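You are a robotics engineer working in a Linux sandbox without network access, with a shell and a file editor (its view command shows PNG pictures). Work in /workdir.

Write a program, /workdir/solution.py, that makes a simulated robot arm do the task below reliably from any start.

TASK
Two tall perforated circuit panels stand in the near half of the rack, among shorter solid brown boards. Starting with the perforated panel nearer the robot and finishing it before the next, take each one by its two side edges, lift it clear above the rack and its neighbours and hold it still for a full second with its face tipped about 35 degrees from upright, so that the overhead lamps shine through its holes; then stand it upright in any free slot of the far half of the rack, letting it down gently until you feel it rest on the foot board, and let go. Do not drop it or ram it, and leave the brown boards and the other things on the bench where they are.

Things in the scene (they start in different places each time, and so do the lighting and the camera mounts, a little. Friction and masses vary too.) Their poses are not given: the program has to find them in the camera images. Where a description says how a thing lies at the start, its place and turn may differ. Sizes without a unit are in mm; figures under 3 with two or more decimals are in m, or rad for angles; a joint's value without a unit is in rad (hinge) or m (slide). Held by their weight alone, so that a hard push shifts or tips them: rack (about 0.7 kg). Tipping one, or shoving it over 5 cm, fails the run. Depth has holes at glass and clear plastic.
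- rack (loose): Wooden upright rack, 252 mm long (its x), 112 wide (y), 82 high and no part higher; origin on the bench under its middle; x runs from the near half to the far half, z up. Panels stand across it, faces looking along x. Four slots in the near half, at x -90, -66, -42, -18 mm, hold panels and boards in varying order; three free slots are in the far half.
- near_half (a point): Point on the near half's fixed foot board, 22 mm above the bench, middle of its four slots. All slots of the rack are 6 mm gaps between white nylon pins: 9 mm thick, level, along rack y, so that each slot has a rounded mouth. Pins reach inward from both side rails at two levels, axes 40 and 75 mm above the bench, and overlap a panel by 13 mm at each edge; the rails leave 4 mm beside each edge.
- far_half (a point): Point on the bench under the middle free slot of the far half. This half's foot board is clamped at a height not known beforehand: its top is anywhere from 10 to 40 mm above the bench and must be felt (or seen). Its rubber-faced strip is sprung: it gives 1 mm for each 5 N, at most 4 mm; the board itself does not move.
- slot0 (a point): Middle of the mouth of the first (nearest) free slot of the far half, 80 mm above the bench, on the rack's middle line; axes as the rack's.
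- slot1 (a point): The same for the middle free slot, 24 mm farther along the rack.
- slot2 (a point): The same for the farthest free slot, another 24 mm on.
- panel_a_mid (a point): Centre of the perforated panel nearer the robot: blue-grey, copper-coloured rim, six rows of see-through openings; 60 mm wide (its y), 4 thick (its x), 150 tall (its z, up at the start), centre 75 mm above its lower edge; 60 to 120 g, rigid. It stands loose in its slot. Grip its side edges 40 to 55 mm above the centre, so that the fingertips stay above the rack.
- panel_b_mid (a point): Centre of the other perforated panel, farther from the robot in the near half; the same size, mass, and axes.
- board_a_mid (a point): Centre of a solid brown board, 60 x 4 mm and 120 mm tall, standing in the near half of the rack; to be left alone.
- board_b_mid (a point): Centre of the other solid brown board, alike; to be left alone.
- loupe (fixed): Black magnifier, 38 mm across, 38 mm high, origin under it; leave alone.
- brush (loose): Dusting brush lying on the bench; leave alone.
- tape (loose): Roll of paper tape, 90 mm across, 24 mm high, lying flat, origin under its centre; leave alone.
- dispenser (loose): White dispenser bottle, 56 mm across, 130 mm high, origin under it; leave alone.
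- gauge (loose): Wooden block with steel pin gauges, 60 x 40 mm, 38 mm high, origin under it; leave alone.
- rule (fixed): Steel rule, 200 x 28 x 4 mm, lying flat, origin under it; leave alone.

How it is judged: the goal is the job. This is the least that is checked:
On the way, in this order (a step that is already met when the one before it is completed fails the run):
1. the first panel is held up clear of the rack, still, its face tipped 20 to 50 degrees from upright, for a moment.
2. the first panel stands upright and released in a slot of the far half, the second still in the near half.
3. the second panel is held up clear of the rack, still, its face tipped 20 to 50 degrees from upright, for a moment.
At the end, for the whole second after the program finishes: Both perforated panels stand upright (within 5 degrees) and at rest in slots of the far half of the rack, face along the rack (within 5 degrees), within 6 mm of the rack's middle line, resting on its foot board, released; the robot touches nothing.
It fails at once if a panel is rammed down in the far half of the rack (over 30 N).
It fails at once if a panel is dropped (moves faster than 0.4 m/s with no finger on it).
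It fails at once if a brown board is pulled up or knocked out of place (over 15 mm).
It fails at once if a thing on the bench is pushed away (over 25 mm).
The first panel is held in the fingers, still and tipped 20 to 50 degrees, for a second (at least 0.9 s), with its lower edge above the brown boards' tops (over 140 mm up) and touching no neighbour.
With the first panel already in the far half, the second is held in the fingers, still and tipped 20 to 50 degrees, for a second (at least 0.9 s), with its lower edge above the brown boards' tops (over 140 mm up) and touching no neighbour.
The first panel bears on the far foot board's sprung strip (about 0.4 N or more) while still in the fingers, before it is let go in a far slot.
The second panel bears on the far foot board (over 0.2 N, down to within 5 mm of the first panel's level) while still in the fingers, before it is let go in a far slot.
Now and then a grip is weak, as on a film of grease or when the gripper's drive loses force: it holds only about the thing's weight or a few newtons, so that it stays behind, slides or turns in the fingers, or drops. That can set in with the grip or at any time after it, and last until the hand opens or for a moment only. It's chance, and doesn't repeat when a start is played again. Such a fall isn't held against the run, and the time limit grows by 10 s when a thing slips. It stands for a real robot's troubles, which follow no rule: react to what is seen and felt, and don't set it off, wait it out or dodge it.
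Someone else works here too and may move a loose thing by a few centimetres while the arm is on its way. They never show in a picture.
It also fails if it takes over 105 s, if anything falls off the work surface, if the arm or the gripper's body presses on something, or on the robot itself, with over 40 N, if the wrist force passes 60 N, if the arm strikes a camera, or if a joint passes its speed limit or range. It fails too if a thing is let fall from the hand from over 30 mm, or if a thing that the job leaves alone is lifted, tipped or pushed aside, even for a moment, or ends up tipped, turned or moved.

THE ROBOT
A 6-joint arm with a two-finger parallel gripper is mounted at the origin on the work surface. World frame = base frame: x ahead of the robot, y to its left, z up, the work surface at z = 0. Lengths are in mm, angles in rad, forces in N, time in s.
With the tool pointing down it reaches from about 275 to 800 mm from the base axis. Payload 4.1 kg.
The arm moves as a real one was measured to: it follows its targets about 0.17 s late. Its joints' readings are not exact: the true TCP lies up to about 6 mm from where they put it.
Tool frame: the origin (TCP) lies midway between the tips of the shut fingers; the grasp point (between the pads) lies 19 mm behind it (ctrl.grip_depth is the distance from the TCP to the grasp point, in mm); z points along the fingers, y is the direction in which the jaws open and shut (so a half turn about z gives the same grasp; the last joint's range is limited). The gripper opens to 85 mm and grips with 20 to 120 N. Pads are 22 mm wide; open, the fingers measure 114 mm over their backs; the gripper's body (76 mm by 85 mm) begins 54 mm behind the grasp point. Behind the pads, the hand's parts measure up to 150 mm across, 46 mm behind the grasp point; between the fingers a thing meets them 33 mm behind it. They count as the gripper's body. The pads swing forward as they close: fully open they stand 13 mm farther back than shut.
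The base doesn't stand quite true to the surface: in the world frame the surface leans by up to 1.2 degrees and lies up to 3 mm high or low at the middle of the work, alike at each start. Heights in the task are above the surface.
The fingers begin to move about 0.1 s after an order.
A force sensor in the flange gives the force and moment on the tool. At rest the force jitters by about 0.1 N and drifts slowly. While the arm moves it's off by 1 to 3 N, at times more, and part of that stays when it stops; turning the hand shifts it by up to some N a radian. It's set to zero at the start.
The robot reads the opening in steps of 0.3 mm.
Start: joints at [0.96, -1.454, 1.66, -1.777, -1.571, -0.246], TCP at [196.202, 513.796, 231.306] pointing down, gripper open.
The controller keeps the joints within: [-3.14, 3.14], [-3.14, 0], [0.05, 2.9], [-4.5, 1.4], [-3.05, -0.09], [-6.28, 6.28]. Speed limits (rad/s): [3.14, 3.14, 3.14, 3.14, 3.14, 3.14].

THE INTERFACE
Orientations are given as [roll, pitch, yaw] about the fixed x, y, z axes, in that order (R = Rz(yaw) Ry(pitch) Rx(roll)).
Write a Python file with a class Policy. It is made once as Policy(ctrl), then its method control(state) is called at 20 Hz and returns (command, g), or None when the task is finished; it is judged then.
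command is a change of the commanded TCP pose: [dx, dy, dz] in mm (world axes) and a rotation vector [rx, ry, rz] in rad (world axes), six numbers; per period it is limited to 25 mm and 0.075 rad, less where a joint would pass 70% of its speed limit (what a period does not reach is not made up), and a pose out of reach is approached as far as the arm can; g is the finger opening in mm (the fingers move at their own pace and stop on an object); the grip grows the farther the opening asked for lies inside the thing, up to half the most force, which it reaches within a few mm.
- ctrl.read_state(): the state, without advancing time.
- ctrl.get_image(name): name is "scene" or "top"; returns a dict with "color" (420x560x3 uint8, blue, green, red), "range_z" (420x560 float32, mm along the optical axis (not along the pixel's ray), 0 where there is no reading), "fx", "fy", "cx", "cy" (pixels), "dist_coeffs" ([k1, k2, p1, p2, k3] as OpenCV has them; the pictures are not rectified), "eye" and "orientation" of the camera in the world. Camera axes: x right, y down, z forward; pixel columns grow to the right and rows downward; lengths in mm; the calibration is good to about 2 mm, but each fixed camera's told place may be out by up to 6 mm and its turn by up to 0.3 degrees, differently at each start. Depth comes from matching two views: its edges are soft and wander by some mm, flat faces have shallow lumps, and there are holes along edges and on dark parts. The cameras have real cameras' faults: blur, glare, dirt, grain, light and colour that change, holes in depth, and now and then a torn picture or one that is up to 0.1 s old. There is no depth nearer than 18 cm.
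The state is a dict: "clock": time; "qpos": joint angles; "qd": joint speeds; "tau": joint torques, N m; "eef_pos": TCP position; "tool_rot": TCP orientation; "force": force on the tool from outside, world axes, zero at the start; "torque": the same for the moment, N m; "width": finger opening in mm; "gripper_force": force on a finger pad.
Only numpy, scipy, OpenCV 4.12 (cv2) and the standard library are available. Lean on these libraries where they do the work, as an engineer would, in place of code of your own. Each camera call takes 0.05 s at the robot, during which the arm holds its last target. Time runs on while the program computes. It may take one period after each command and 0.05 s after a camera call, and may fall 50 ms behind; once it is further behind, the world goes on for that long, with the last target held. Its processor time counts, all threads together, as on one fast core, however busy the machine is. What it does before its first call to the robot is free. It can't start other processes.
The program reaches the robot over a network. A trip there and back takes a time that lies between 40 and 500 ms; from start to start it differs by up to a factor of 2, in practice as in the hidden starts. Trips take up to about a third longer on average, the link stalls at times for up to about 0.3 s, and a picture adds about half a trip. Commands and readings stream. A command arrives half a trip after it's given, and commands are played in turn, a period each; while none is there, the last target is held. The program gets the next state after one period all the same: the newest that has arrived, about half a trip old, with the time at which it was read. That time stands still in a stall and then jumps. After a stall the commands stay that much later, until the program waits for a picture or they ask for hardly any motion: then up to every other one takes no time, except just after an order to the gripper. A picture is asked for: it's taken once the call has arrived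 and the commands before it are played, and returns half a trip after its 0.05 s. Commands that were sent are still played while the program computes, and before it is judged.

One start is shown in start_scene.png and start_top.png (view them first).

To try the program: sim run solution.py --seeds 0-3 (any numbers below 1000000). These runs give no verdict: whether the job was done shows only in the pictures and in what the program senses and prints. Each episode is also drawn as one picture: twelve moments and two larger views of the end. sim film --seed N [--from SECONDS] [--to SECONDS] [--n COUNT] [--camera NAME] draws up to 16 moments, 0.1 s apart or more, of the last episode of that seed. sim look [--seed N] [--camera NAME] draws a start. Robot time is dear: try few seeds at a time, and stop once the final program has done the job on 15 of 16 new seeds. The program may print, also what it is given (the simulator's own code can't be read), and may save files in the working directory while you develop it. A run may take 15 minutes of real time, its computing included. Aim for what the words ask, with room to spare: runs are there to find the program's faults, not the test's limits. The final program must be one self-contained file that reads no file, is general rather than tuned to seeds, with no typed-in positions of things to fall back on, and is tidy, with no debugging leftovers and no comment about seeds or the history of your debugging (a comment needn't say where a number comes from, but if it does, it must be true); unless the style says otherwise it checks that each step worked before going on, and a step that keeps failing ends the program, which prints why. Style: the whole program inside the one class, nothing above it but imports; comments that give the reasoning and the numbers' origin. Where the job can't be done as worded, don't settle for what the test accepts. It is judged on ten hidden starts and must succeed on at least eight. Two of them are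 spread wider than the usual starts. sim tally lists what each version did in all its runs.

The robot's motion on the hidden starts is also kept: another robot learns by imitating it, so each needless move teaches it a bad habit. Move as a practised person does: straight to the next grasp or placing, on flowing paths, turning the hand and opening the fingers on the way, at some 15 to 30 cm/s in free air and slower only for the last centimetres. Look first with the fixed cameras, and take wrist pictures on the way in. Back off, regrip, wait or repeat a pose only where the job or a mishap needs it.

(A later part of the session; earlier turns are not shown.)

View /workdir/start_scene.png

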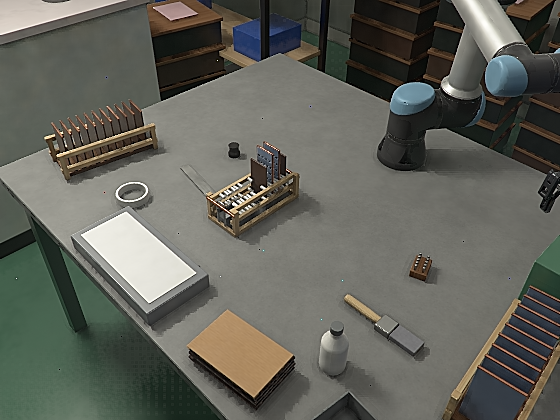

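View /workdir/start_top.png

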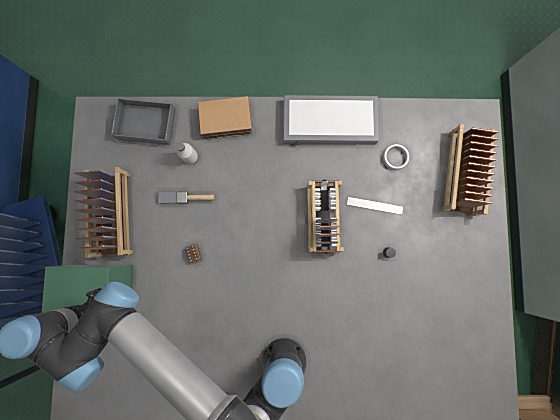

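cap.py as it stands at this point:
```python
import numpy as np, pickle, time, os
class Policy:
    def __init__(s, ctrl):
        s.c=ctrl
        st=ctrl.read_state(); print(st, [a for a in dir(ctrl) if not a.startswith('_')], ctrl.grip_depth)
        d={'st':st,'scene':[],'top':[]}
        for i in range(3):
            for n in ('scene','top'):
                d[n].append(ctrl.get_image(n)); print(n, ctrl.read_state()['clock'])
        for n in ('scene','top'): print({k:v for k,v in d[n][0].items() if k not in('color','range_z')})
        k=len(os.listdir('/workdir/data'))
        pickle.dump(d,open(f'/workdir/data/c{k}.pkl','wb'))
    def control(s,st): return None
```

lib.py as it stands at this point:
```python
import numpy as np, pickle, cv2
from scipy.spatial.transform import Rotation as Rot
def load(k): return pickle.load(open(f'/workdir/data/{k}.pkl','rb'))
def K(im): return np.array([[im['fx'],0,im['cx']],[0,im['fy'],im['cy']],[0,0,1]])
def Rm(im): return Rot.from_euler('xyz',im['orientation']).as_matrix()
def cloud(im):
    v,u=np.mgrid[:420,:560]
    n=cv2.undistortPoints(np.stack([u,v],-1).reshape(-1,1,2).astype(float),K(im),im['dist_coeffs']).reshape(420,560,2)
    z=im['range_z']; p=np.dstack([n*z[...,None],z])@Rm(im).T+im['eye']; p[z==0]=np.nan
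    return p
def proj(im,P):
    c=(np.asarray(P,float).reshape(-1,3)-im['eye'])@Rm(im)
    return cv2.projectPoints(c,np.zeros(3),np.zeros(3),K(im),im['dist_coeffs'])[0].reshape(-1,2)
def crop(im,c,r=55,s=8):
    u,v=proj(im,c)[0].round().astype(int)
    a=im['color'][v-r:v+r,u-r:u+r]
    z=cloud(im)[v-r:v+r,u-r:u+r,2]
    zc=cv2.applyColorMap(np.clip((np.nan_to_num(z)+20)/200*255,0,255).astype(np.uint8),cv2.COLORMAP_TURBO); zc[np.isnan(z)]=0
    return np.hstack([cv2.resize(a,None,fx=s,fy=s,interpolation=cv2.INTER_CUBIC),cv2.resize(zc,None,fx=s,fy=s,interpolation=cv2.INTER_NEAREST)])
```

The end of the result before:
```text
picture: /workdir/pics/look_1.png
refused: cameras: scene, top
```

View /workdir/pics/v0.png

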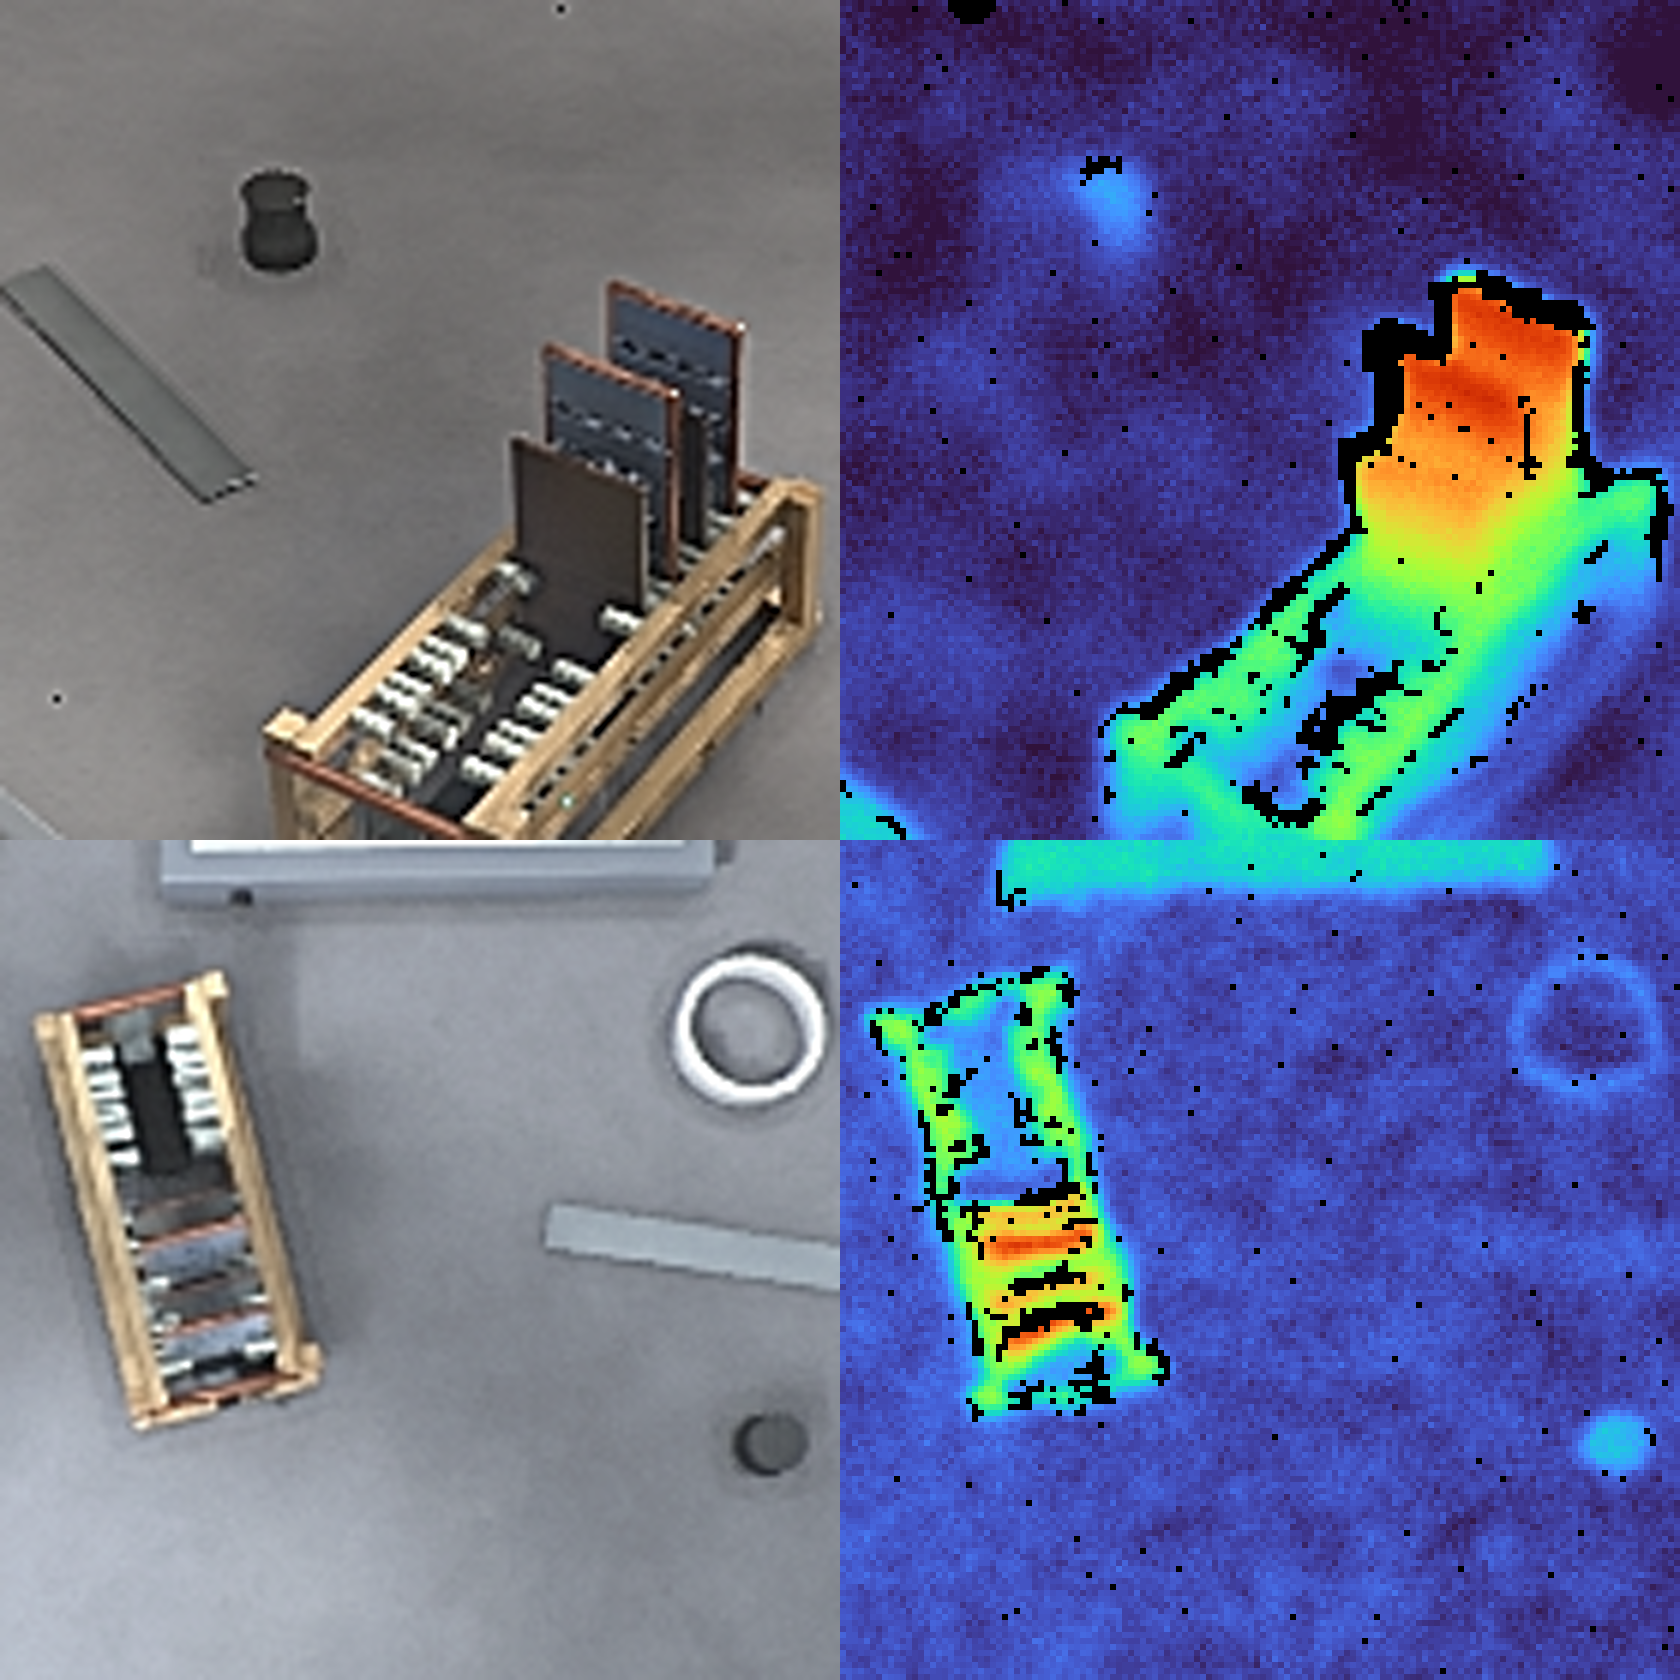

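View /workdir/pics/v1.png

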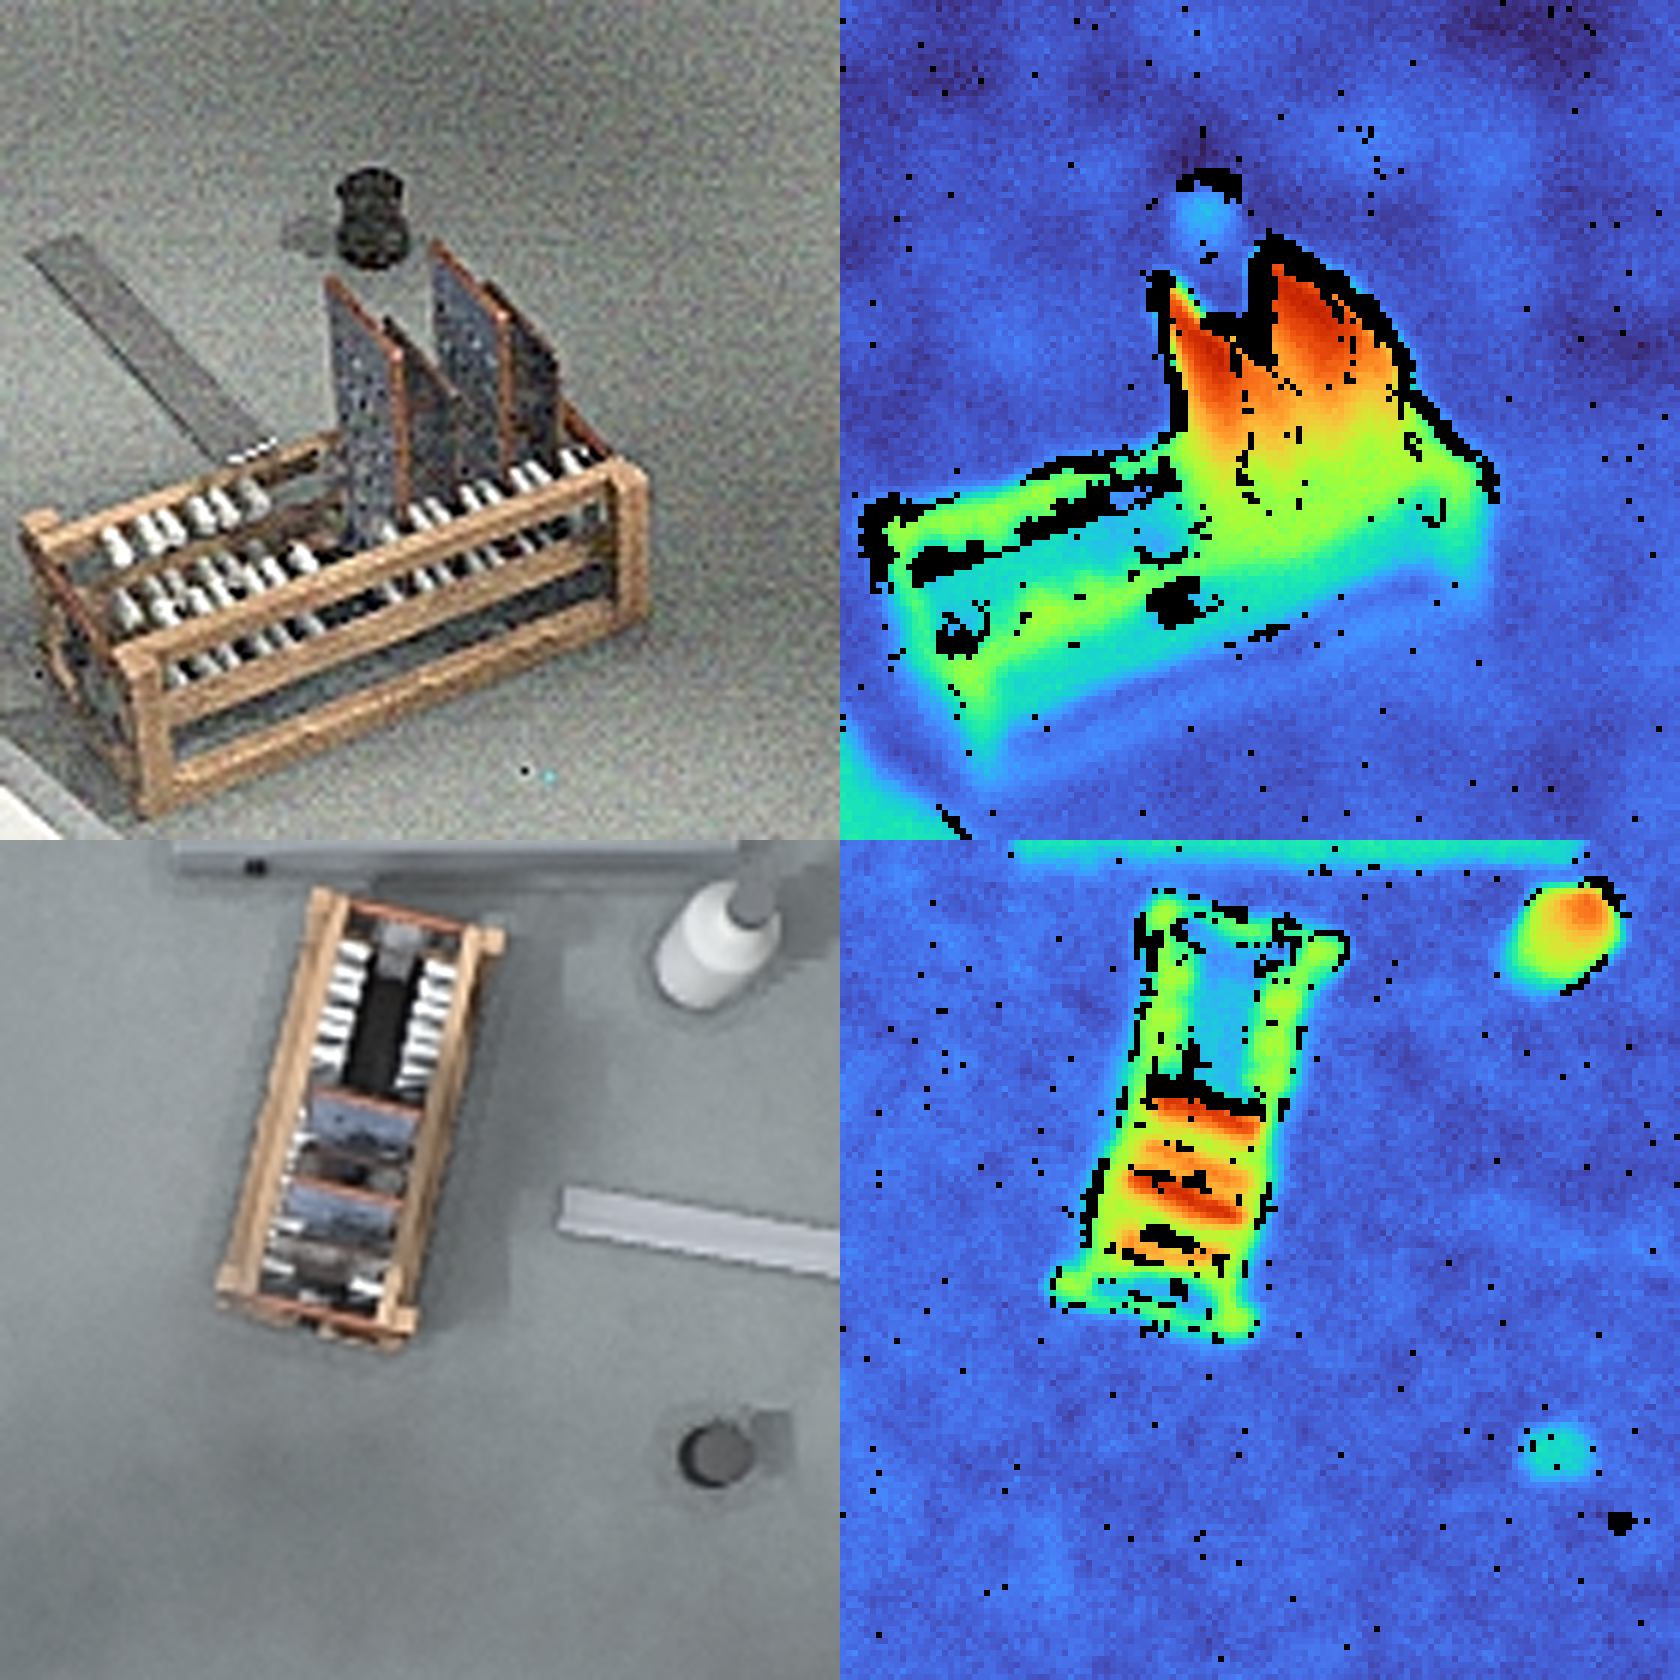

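```bash
cd /workdir; cat > cap.py <<'E'
import pickle, os
class Policy:
    def __init__(s, ctrl):
        d={n:[ctrl.get_image(n)] for n in ('scene','top')}
        k=len(os.listdir('/workdir/data'))
        pickle.dump(d,open(f'/workdir/data/c{k}.pkl','wb'))
        print(k, ctrl.read_state()['clock'])
    def control(s,st): return None
E
sim run cap.py --seeds 2-13 | grep -v -e peaks -e printed; python3 -c "
from lib import *
for n in ('top','scene'):
    a=[load(f'c{k}')[n][0]['color'] for k in range(2,14)]
    cv2.imwrite(f'pics/all_{n}.png',np.vstack([np.hstack(a[i:i+3]) for i in range(0,12,3)]))
"
```

View /workdir/pics/all_top.png

View /workdir/pics/all_scene.png

```text
seed 2: ran (2.0 s)
    2 0.6083
seed 3: ran (2.36 s)
    4 0.875
seed 4: ran (2.35 s)
    5 0.875
seed 5: ran (2.23 s)
    3 0.825
seed 6: ran (2.06 s)
    6 0.6583
seed 7: ran (1.97 s)
    7 0.575
seed 8: ran (2.24 s)
    8 0.8083
seed 9: ran (2.03 s)
    9 0.6167
seed 10: ran (2.02 s)
    10 0.6167
seed 11: ran (2.19 s)
    12 0.7667
seed 12: ran (2.1 s)
    11 0.6917
seed 13: ran (2.04 s)
    13 0.6333
12 run
```

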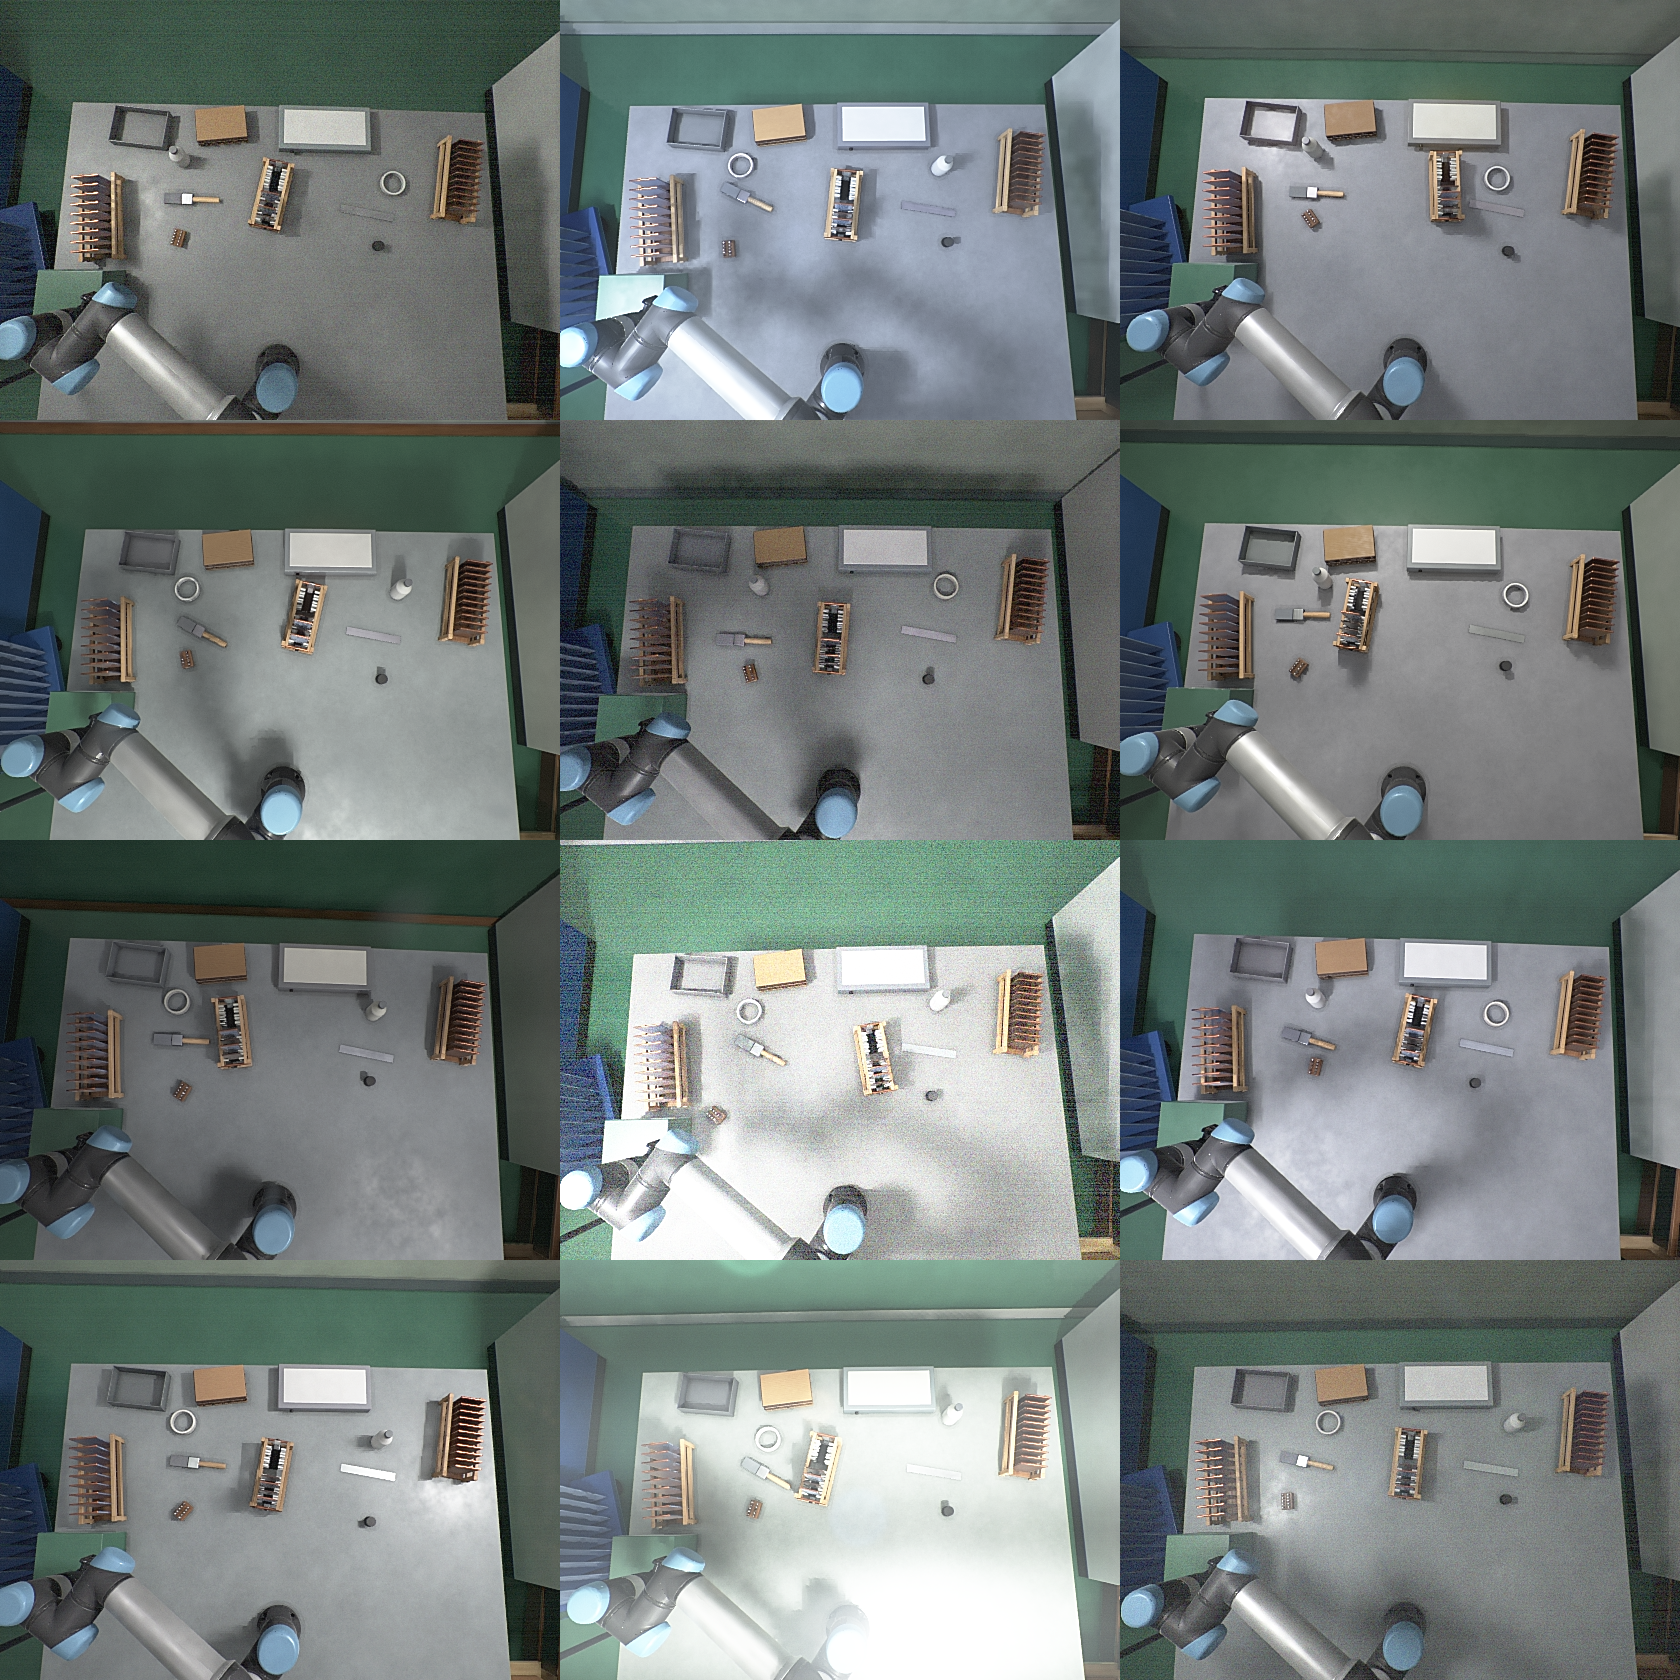

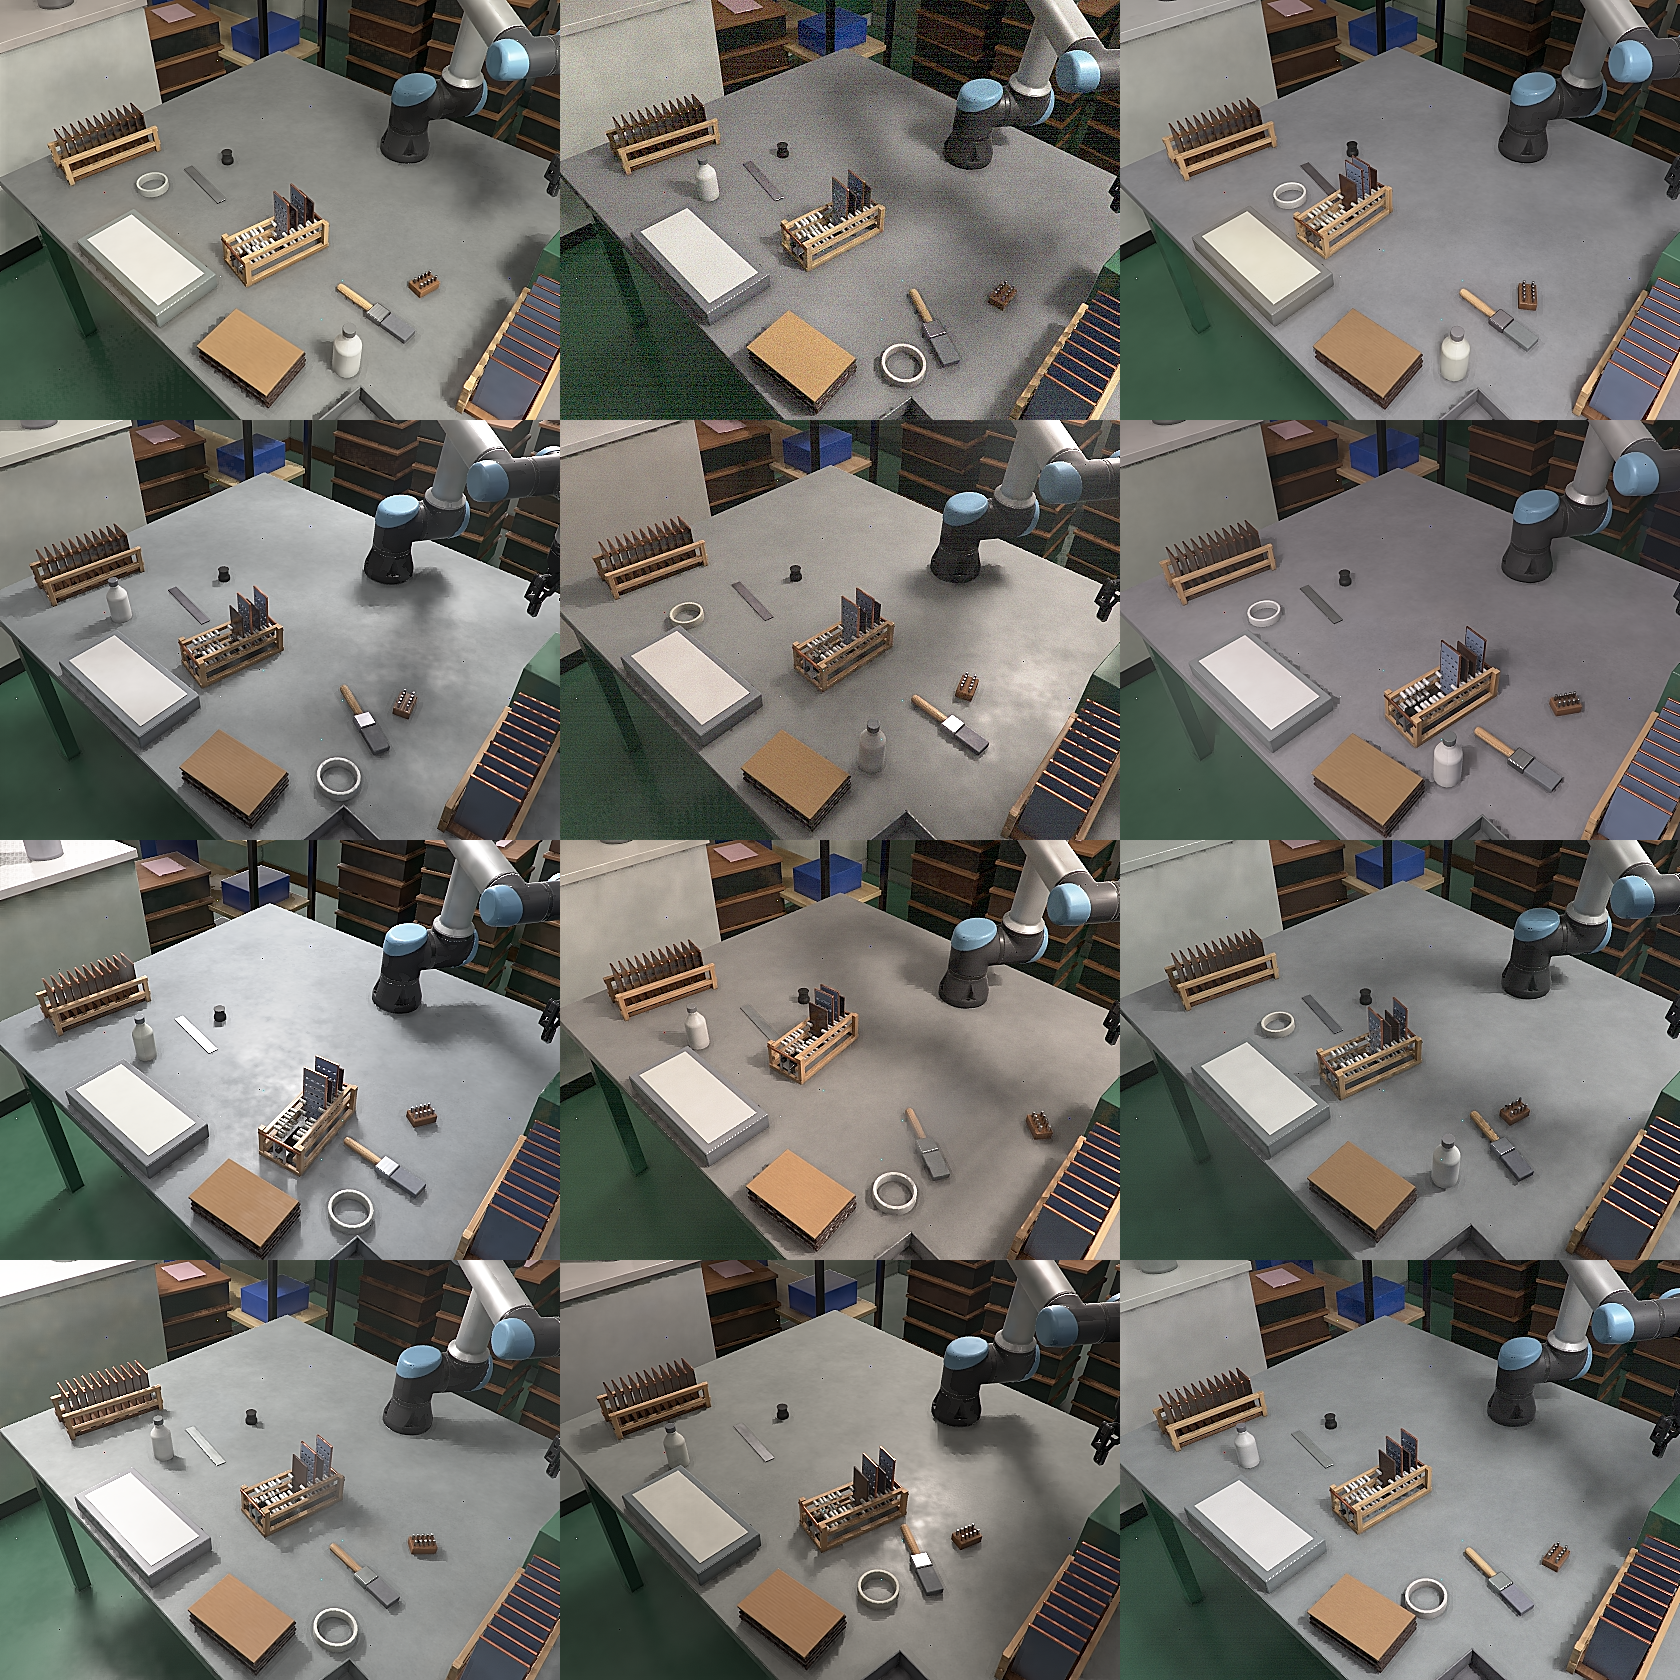

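```bash
cd /workdir; cat >> lib.py <<'E'
def plane(P):
    q=P.reshape(-1,3)[::7]; q=q[np.isfinite(q[:,2])]
    q=q[(q[:,0]>150)&(q[:,0]<800)&(abs(q[:,1])<450)&(abs(q[:,2])<30)]
    A=np.c_[q[:,:2],np.ones(len(q))]; k=np.ones(len(q),bool)
    for t in (12,8,6,5):
        c=np.linalg.lstsq(A[k],q[k,2],rcond=None)[0]; k=abs(A@c-q[:,2])<t
    return c
def coarse(im):
    P=cloud(im); c=plane(P); q=P.reshape(-1,3); q=q[np.isfinite(q[:,2])]
    h=q[:,2]-q[:,:2]@c[:2]-c[2]
    k=(q[:,0]>250)&(q[:,0]<800)&(abs(q[:,1])<350)&(h>60)&(h<190)
    H=np.zeros((200,200),np.uint8); H[((q[k,1]+400)/4).astype(int),((q[k,0]-100)/4).astype(int)]=1
    H=cv2.morphologyEx(H,cv2.MORPH_CLOSE,np.ones((3,3)))
    n,l,s,_=cv2.connectedComponentsWithStats(H); j=1+np.argmax(s[1:,4])
    (x,y),(w,hh),a=cv2.minAreaRect(np.argwhere(l==j)[:,::-1].astype(np.float32))
    if w<hh: a-=90
    return np.array([x*4+102,y*4-398,np.radians(a)]),c
def frame(p,c):
    z=np.array([-c[0],-c[1],1]); z/=np.linalg.norm(z)
    x=np.array([np.cos(p[2]),np.sin(p[2]),0]); x-=z*(x@z); x/=np.linalg.norm(x)
    return np.c_[x,np.cross(z,x),z],np.array([p[0],p[1],p[0]*c[0]+p[1]*c[1]+c[2]])
def sample(im,F,Q):
    uv=proj(im,Q.reshape(-1,3)@F[0].T+F[1]).reshape(Q.shape[:-1]+(2,)).astype(np.float32)
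    return cv2.remap(im['color'],uv,None,cv2.INTER_CUBIC)
def ortho(im,F,z=80,s=1):
    y,x=np.mgrid[-80:80:s,-150:150:s]
    return sample(im,F,np.dstack([x,y,np.full(x.shape,z)]).astype(float))
E
cat > a1.py <<'E'
from lib import *
ps=[];cs=[];ims=[]
for k in range(14):
    d=load(f'c{k}'); im=d['top'][0]; p,c=coarse(im); ps.append(p);cs.append(c);ims.append(im)
    print(k,p.round(3),c.round(4),c@[520,0,1],plane(cloud(d['scene'][0])).round(4),plane(cloud(d['scene'][0]))@[520,0,1])
def wood(a):
    a=a.astype(np.float32); w=a[...,2]-a[...,0]; return (w-w.mean())/w.std()
for it in range(4):
    O=[ortho(im,frame(p,c)) for im,p,c in zip(ims,ps,cs)]
    T=np.mean([wood(o) for o in O],0); T=(T+T[::-1])/2
    for k in range(14):
        _,W=cv2.findTransformECC(T,wood(O[k]),np.eye(2,3,dtype=np.float32),cv2.MOTION_EUCLIDEAN)
        t=W@[150,80,1]-[150,80]; a=ps[k][2]
        ps[k]=ps[k]+[t[0]*np.cos(a)-t[1]*np.sin(a),t[0]*np.sin(a)+t[1]*np.cos(a),np.arctan2(W[1,0],W[0,0])]
pickle.dump((ps,cs),open('ps.pkl','wb'))
M=np.mean([ortho(im,frame(p,c),78,.2) for im,p,c in zip(ims,ps,cs)],0).astype(np.uint8)
for x in range(-140,141,10):
    cv2.line(M,((x+150)*5,0),((x+150)*5,30),(0,0,255)); cv2.putText(M,str(x),((x+150)*5-15,45),0,.4,(0,0,0))
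for y in range(-70,71,10):
    cv2.line(M,(0,(y+80)*5),(30,(y+80)*5),(0,0,255)); cv2.putText(M,str(y),(32,(y+80)*5+3),0,.4,(0,0,0))
S=[]
for k in range(14):
    d=load(f'c{k}'); 
cv2.imwrite('pics/avg.png',np.vstack([M,np.vstack([np.hstack(O[i:i+5]) for i in (0,5)])]))
cv2.imwrite('pics/sc.png',np.vstack([np.hstack([crop(load(f'c{k}')['scene'][0],[*ps[k][:2],70],70,6)[:,:840] for k in kk]) for kk in ((7,8),(2,11))]))
E
python3 a1.py
```

View /workdir/pics/avg.png

View /workdir/pics/sc.png

```text
0 [5.64384e+02 1.11450e+01 2.32000e-01] [ 3.2000e-03  1.1400e-02 -3.3984e+00] -1.7327284873863331 [ 7.00000e-03  8.30000e-03 -1.31951e+01] -9.561497874939587
1 [ 6.03641e+02 -9.59030e+01 -2.63000e-01] [0.0033 0.0071 3.2954] 5.025092551754856 [1.5000e-03 8.1000e-03 1.5587e+00] 2.3314460867003994
2 [ 5.41161e+02  3.76280e+01 -3.10000e-01] [0.0087 0.0056 0.2575] 4.7607975991613145 [ 3.3000e-03  1.0900e-02 -7.6223e+00] -5.8834793744378135
3 [ 5.52431e+02 -1.25540e+01 -1.24000e-01] [ 3.8000e-03  7.3000e-03 -1.4004e+01] -12.00255294846978 [ 2.2000e-03  4.1000e-03 -4.9376e+00] -3.770846466025432
4 [ 6.10224e+02 -1.36097e+02  5.40000e-02] [ 0.0045  0.0025 -2.3088] 0.03817452580320202 [ 7.9000e-03  2.9000e-03 -8.7961e+00] -4.670514715525471
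5 [ 5.92353e+02 -7.05880e+01 -2.45000e-01] [ 3.8000e-03  5.9000e-03 -9.9542e+00] -7.992137914502567 [ 2.0000e-03  7.1000e-03 -3.2043e+00] -2.1736299315793484
6 [ 5.14e+02  3.00e+01 -3.70e-02] [ 6.4000e-03  2.0000e-03 -8.2153e+00] -4.865566599931711 [ 7.4000e-03  5.9000e-03 -7.1895e+00] -3.3426149419891584
7 [ 5.88738e+02  1.79908e+02 -1.24000e-01] [ 8.00000e-03  5.60000e-03 -1.36256e+01] -9.462552453546014 [ 0.0037  0.0078 -3.6074] -1.6837591386496424
8 [5.99255e+02 1.63638e+02 1.31000e-01] [ 0.0032  0.0064 -1.817 ] -0.13912791588179907 [ 8.20000e-03  3.00000e-03 -1.13865e+01] -7.101208244795367
9 [ 5.18038e+02 -1.16315e+02  1.19000e-01] [0.0056 0.0048 0.0296] 2.932834458807919 [ 5.90000e-03  8.00000e-03 -1.28258e+01] -9.773101039570918
10 [ 5.34639e+02 -4.71040e+01 -2.61000e-01] [ 3.9000e-03  9.6000e-03 -9.3465e+00] -7.32287326410504 [ 0.0083  0.0078 -5.2184] -0.9239270984249393
11 [ 5.23971e+02  3.18040e+01 -1.49000e-01] [ 0.0062  0.0096 -1.6616] 1.5778714051080158 [ 9.60000e-03  3.40000e-03 -1.29861e+01] -7.968796135187852
12 [ 4.93441e+02  1.04743e+02 -2.83000e-01] [ 8.0000e-04  6.3000e-03 -6.7577e+00] -6.329276403797299 [ 0.0026  0.0047 -1.9602] -0.6098393070256503
13 [ 5.58277e+02 -1.52280e+01 -1.00000e-01] [ 0.0077  0.0063 -3.0661] 0.9411390616188884 [ 8.4000e-03  5.3000e-03 -7.9271e+00] -3.559011166769359
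```

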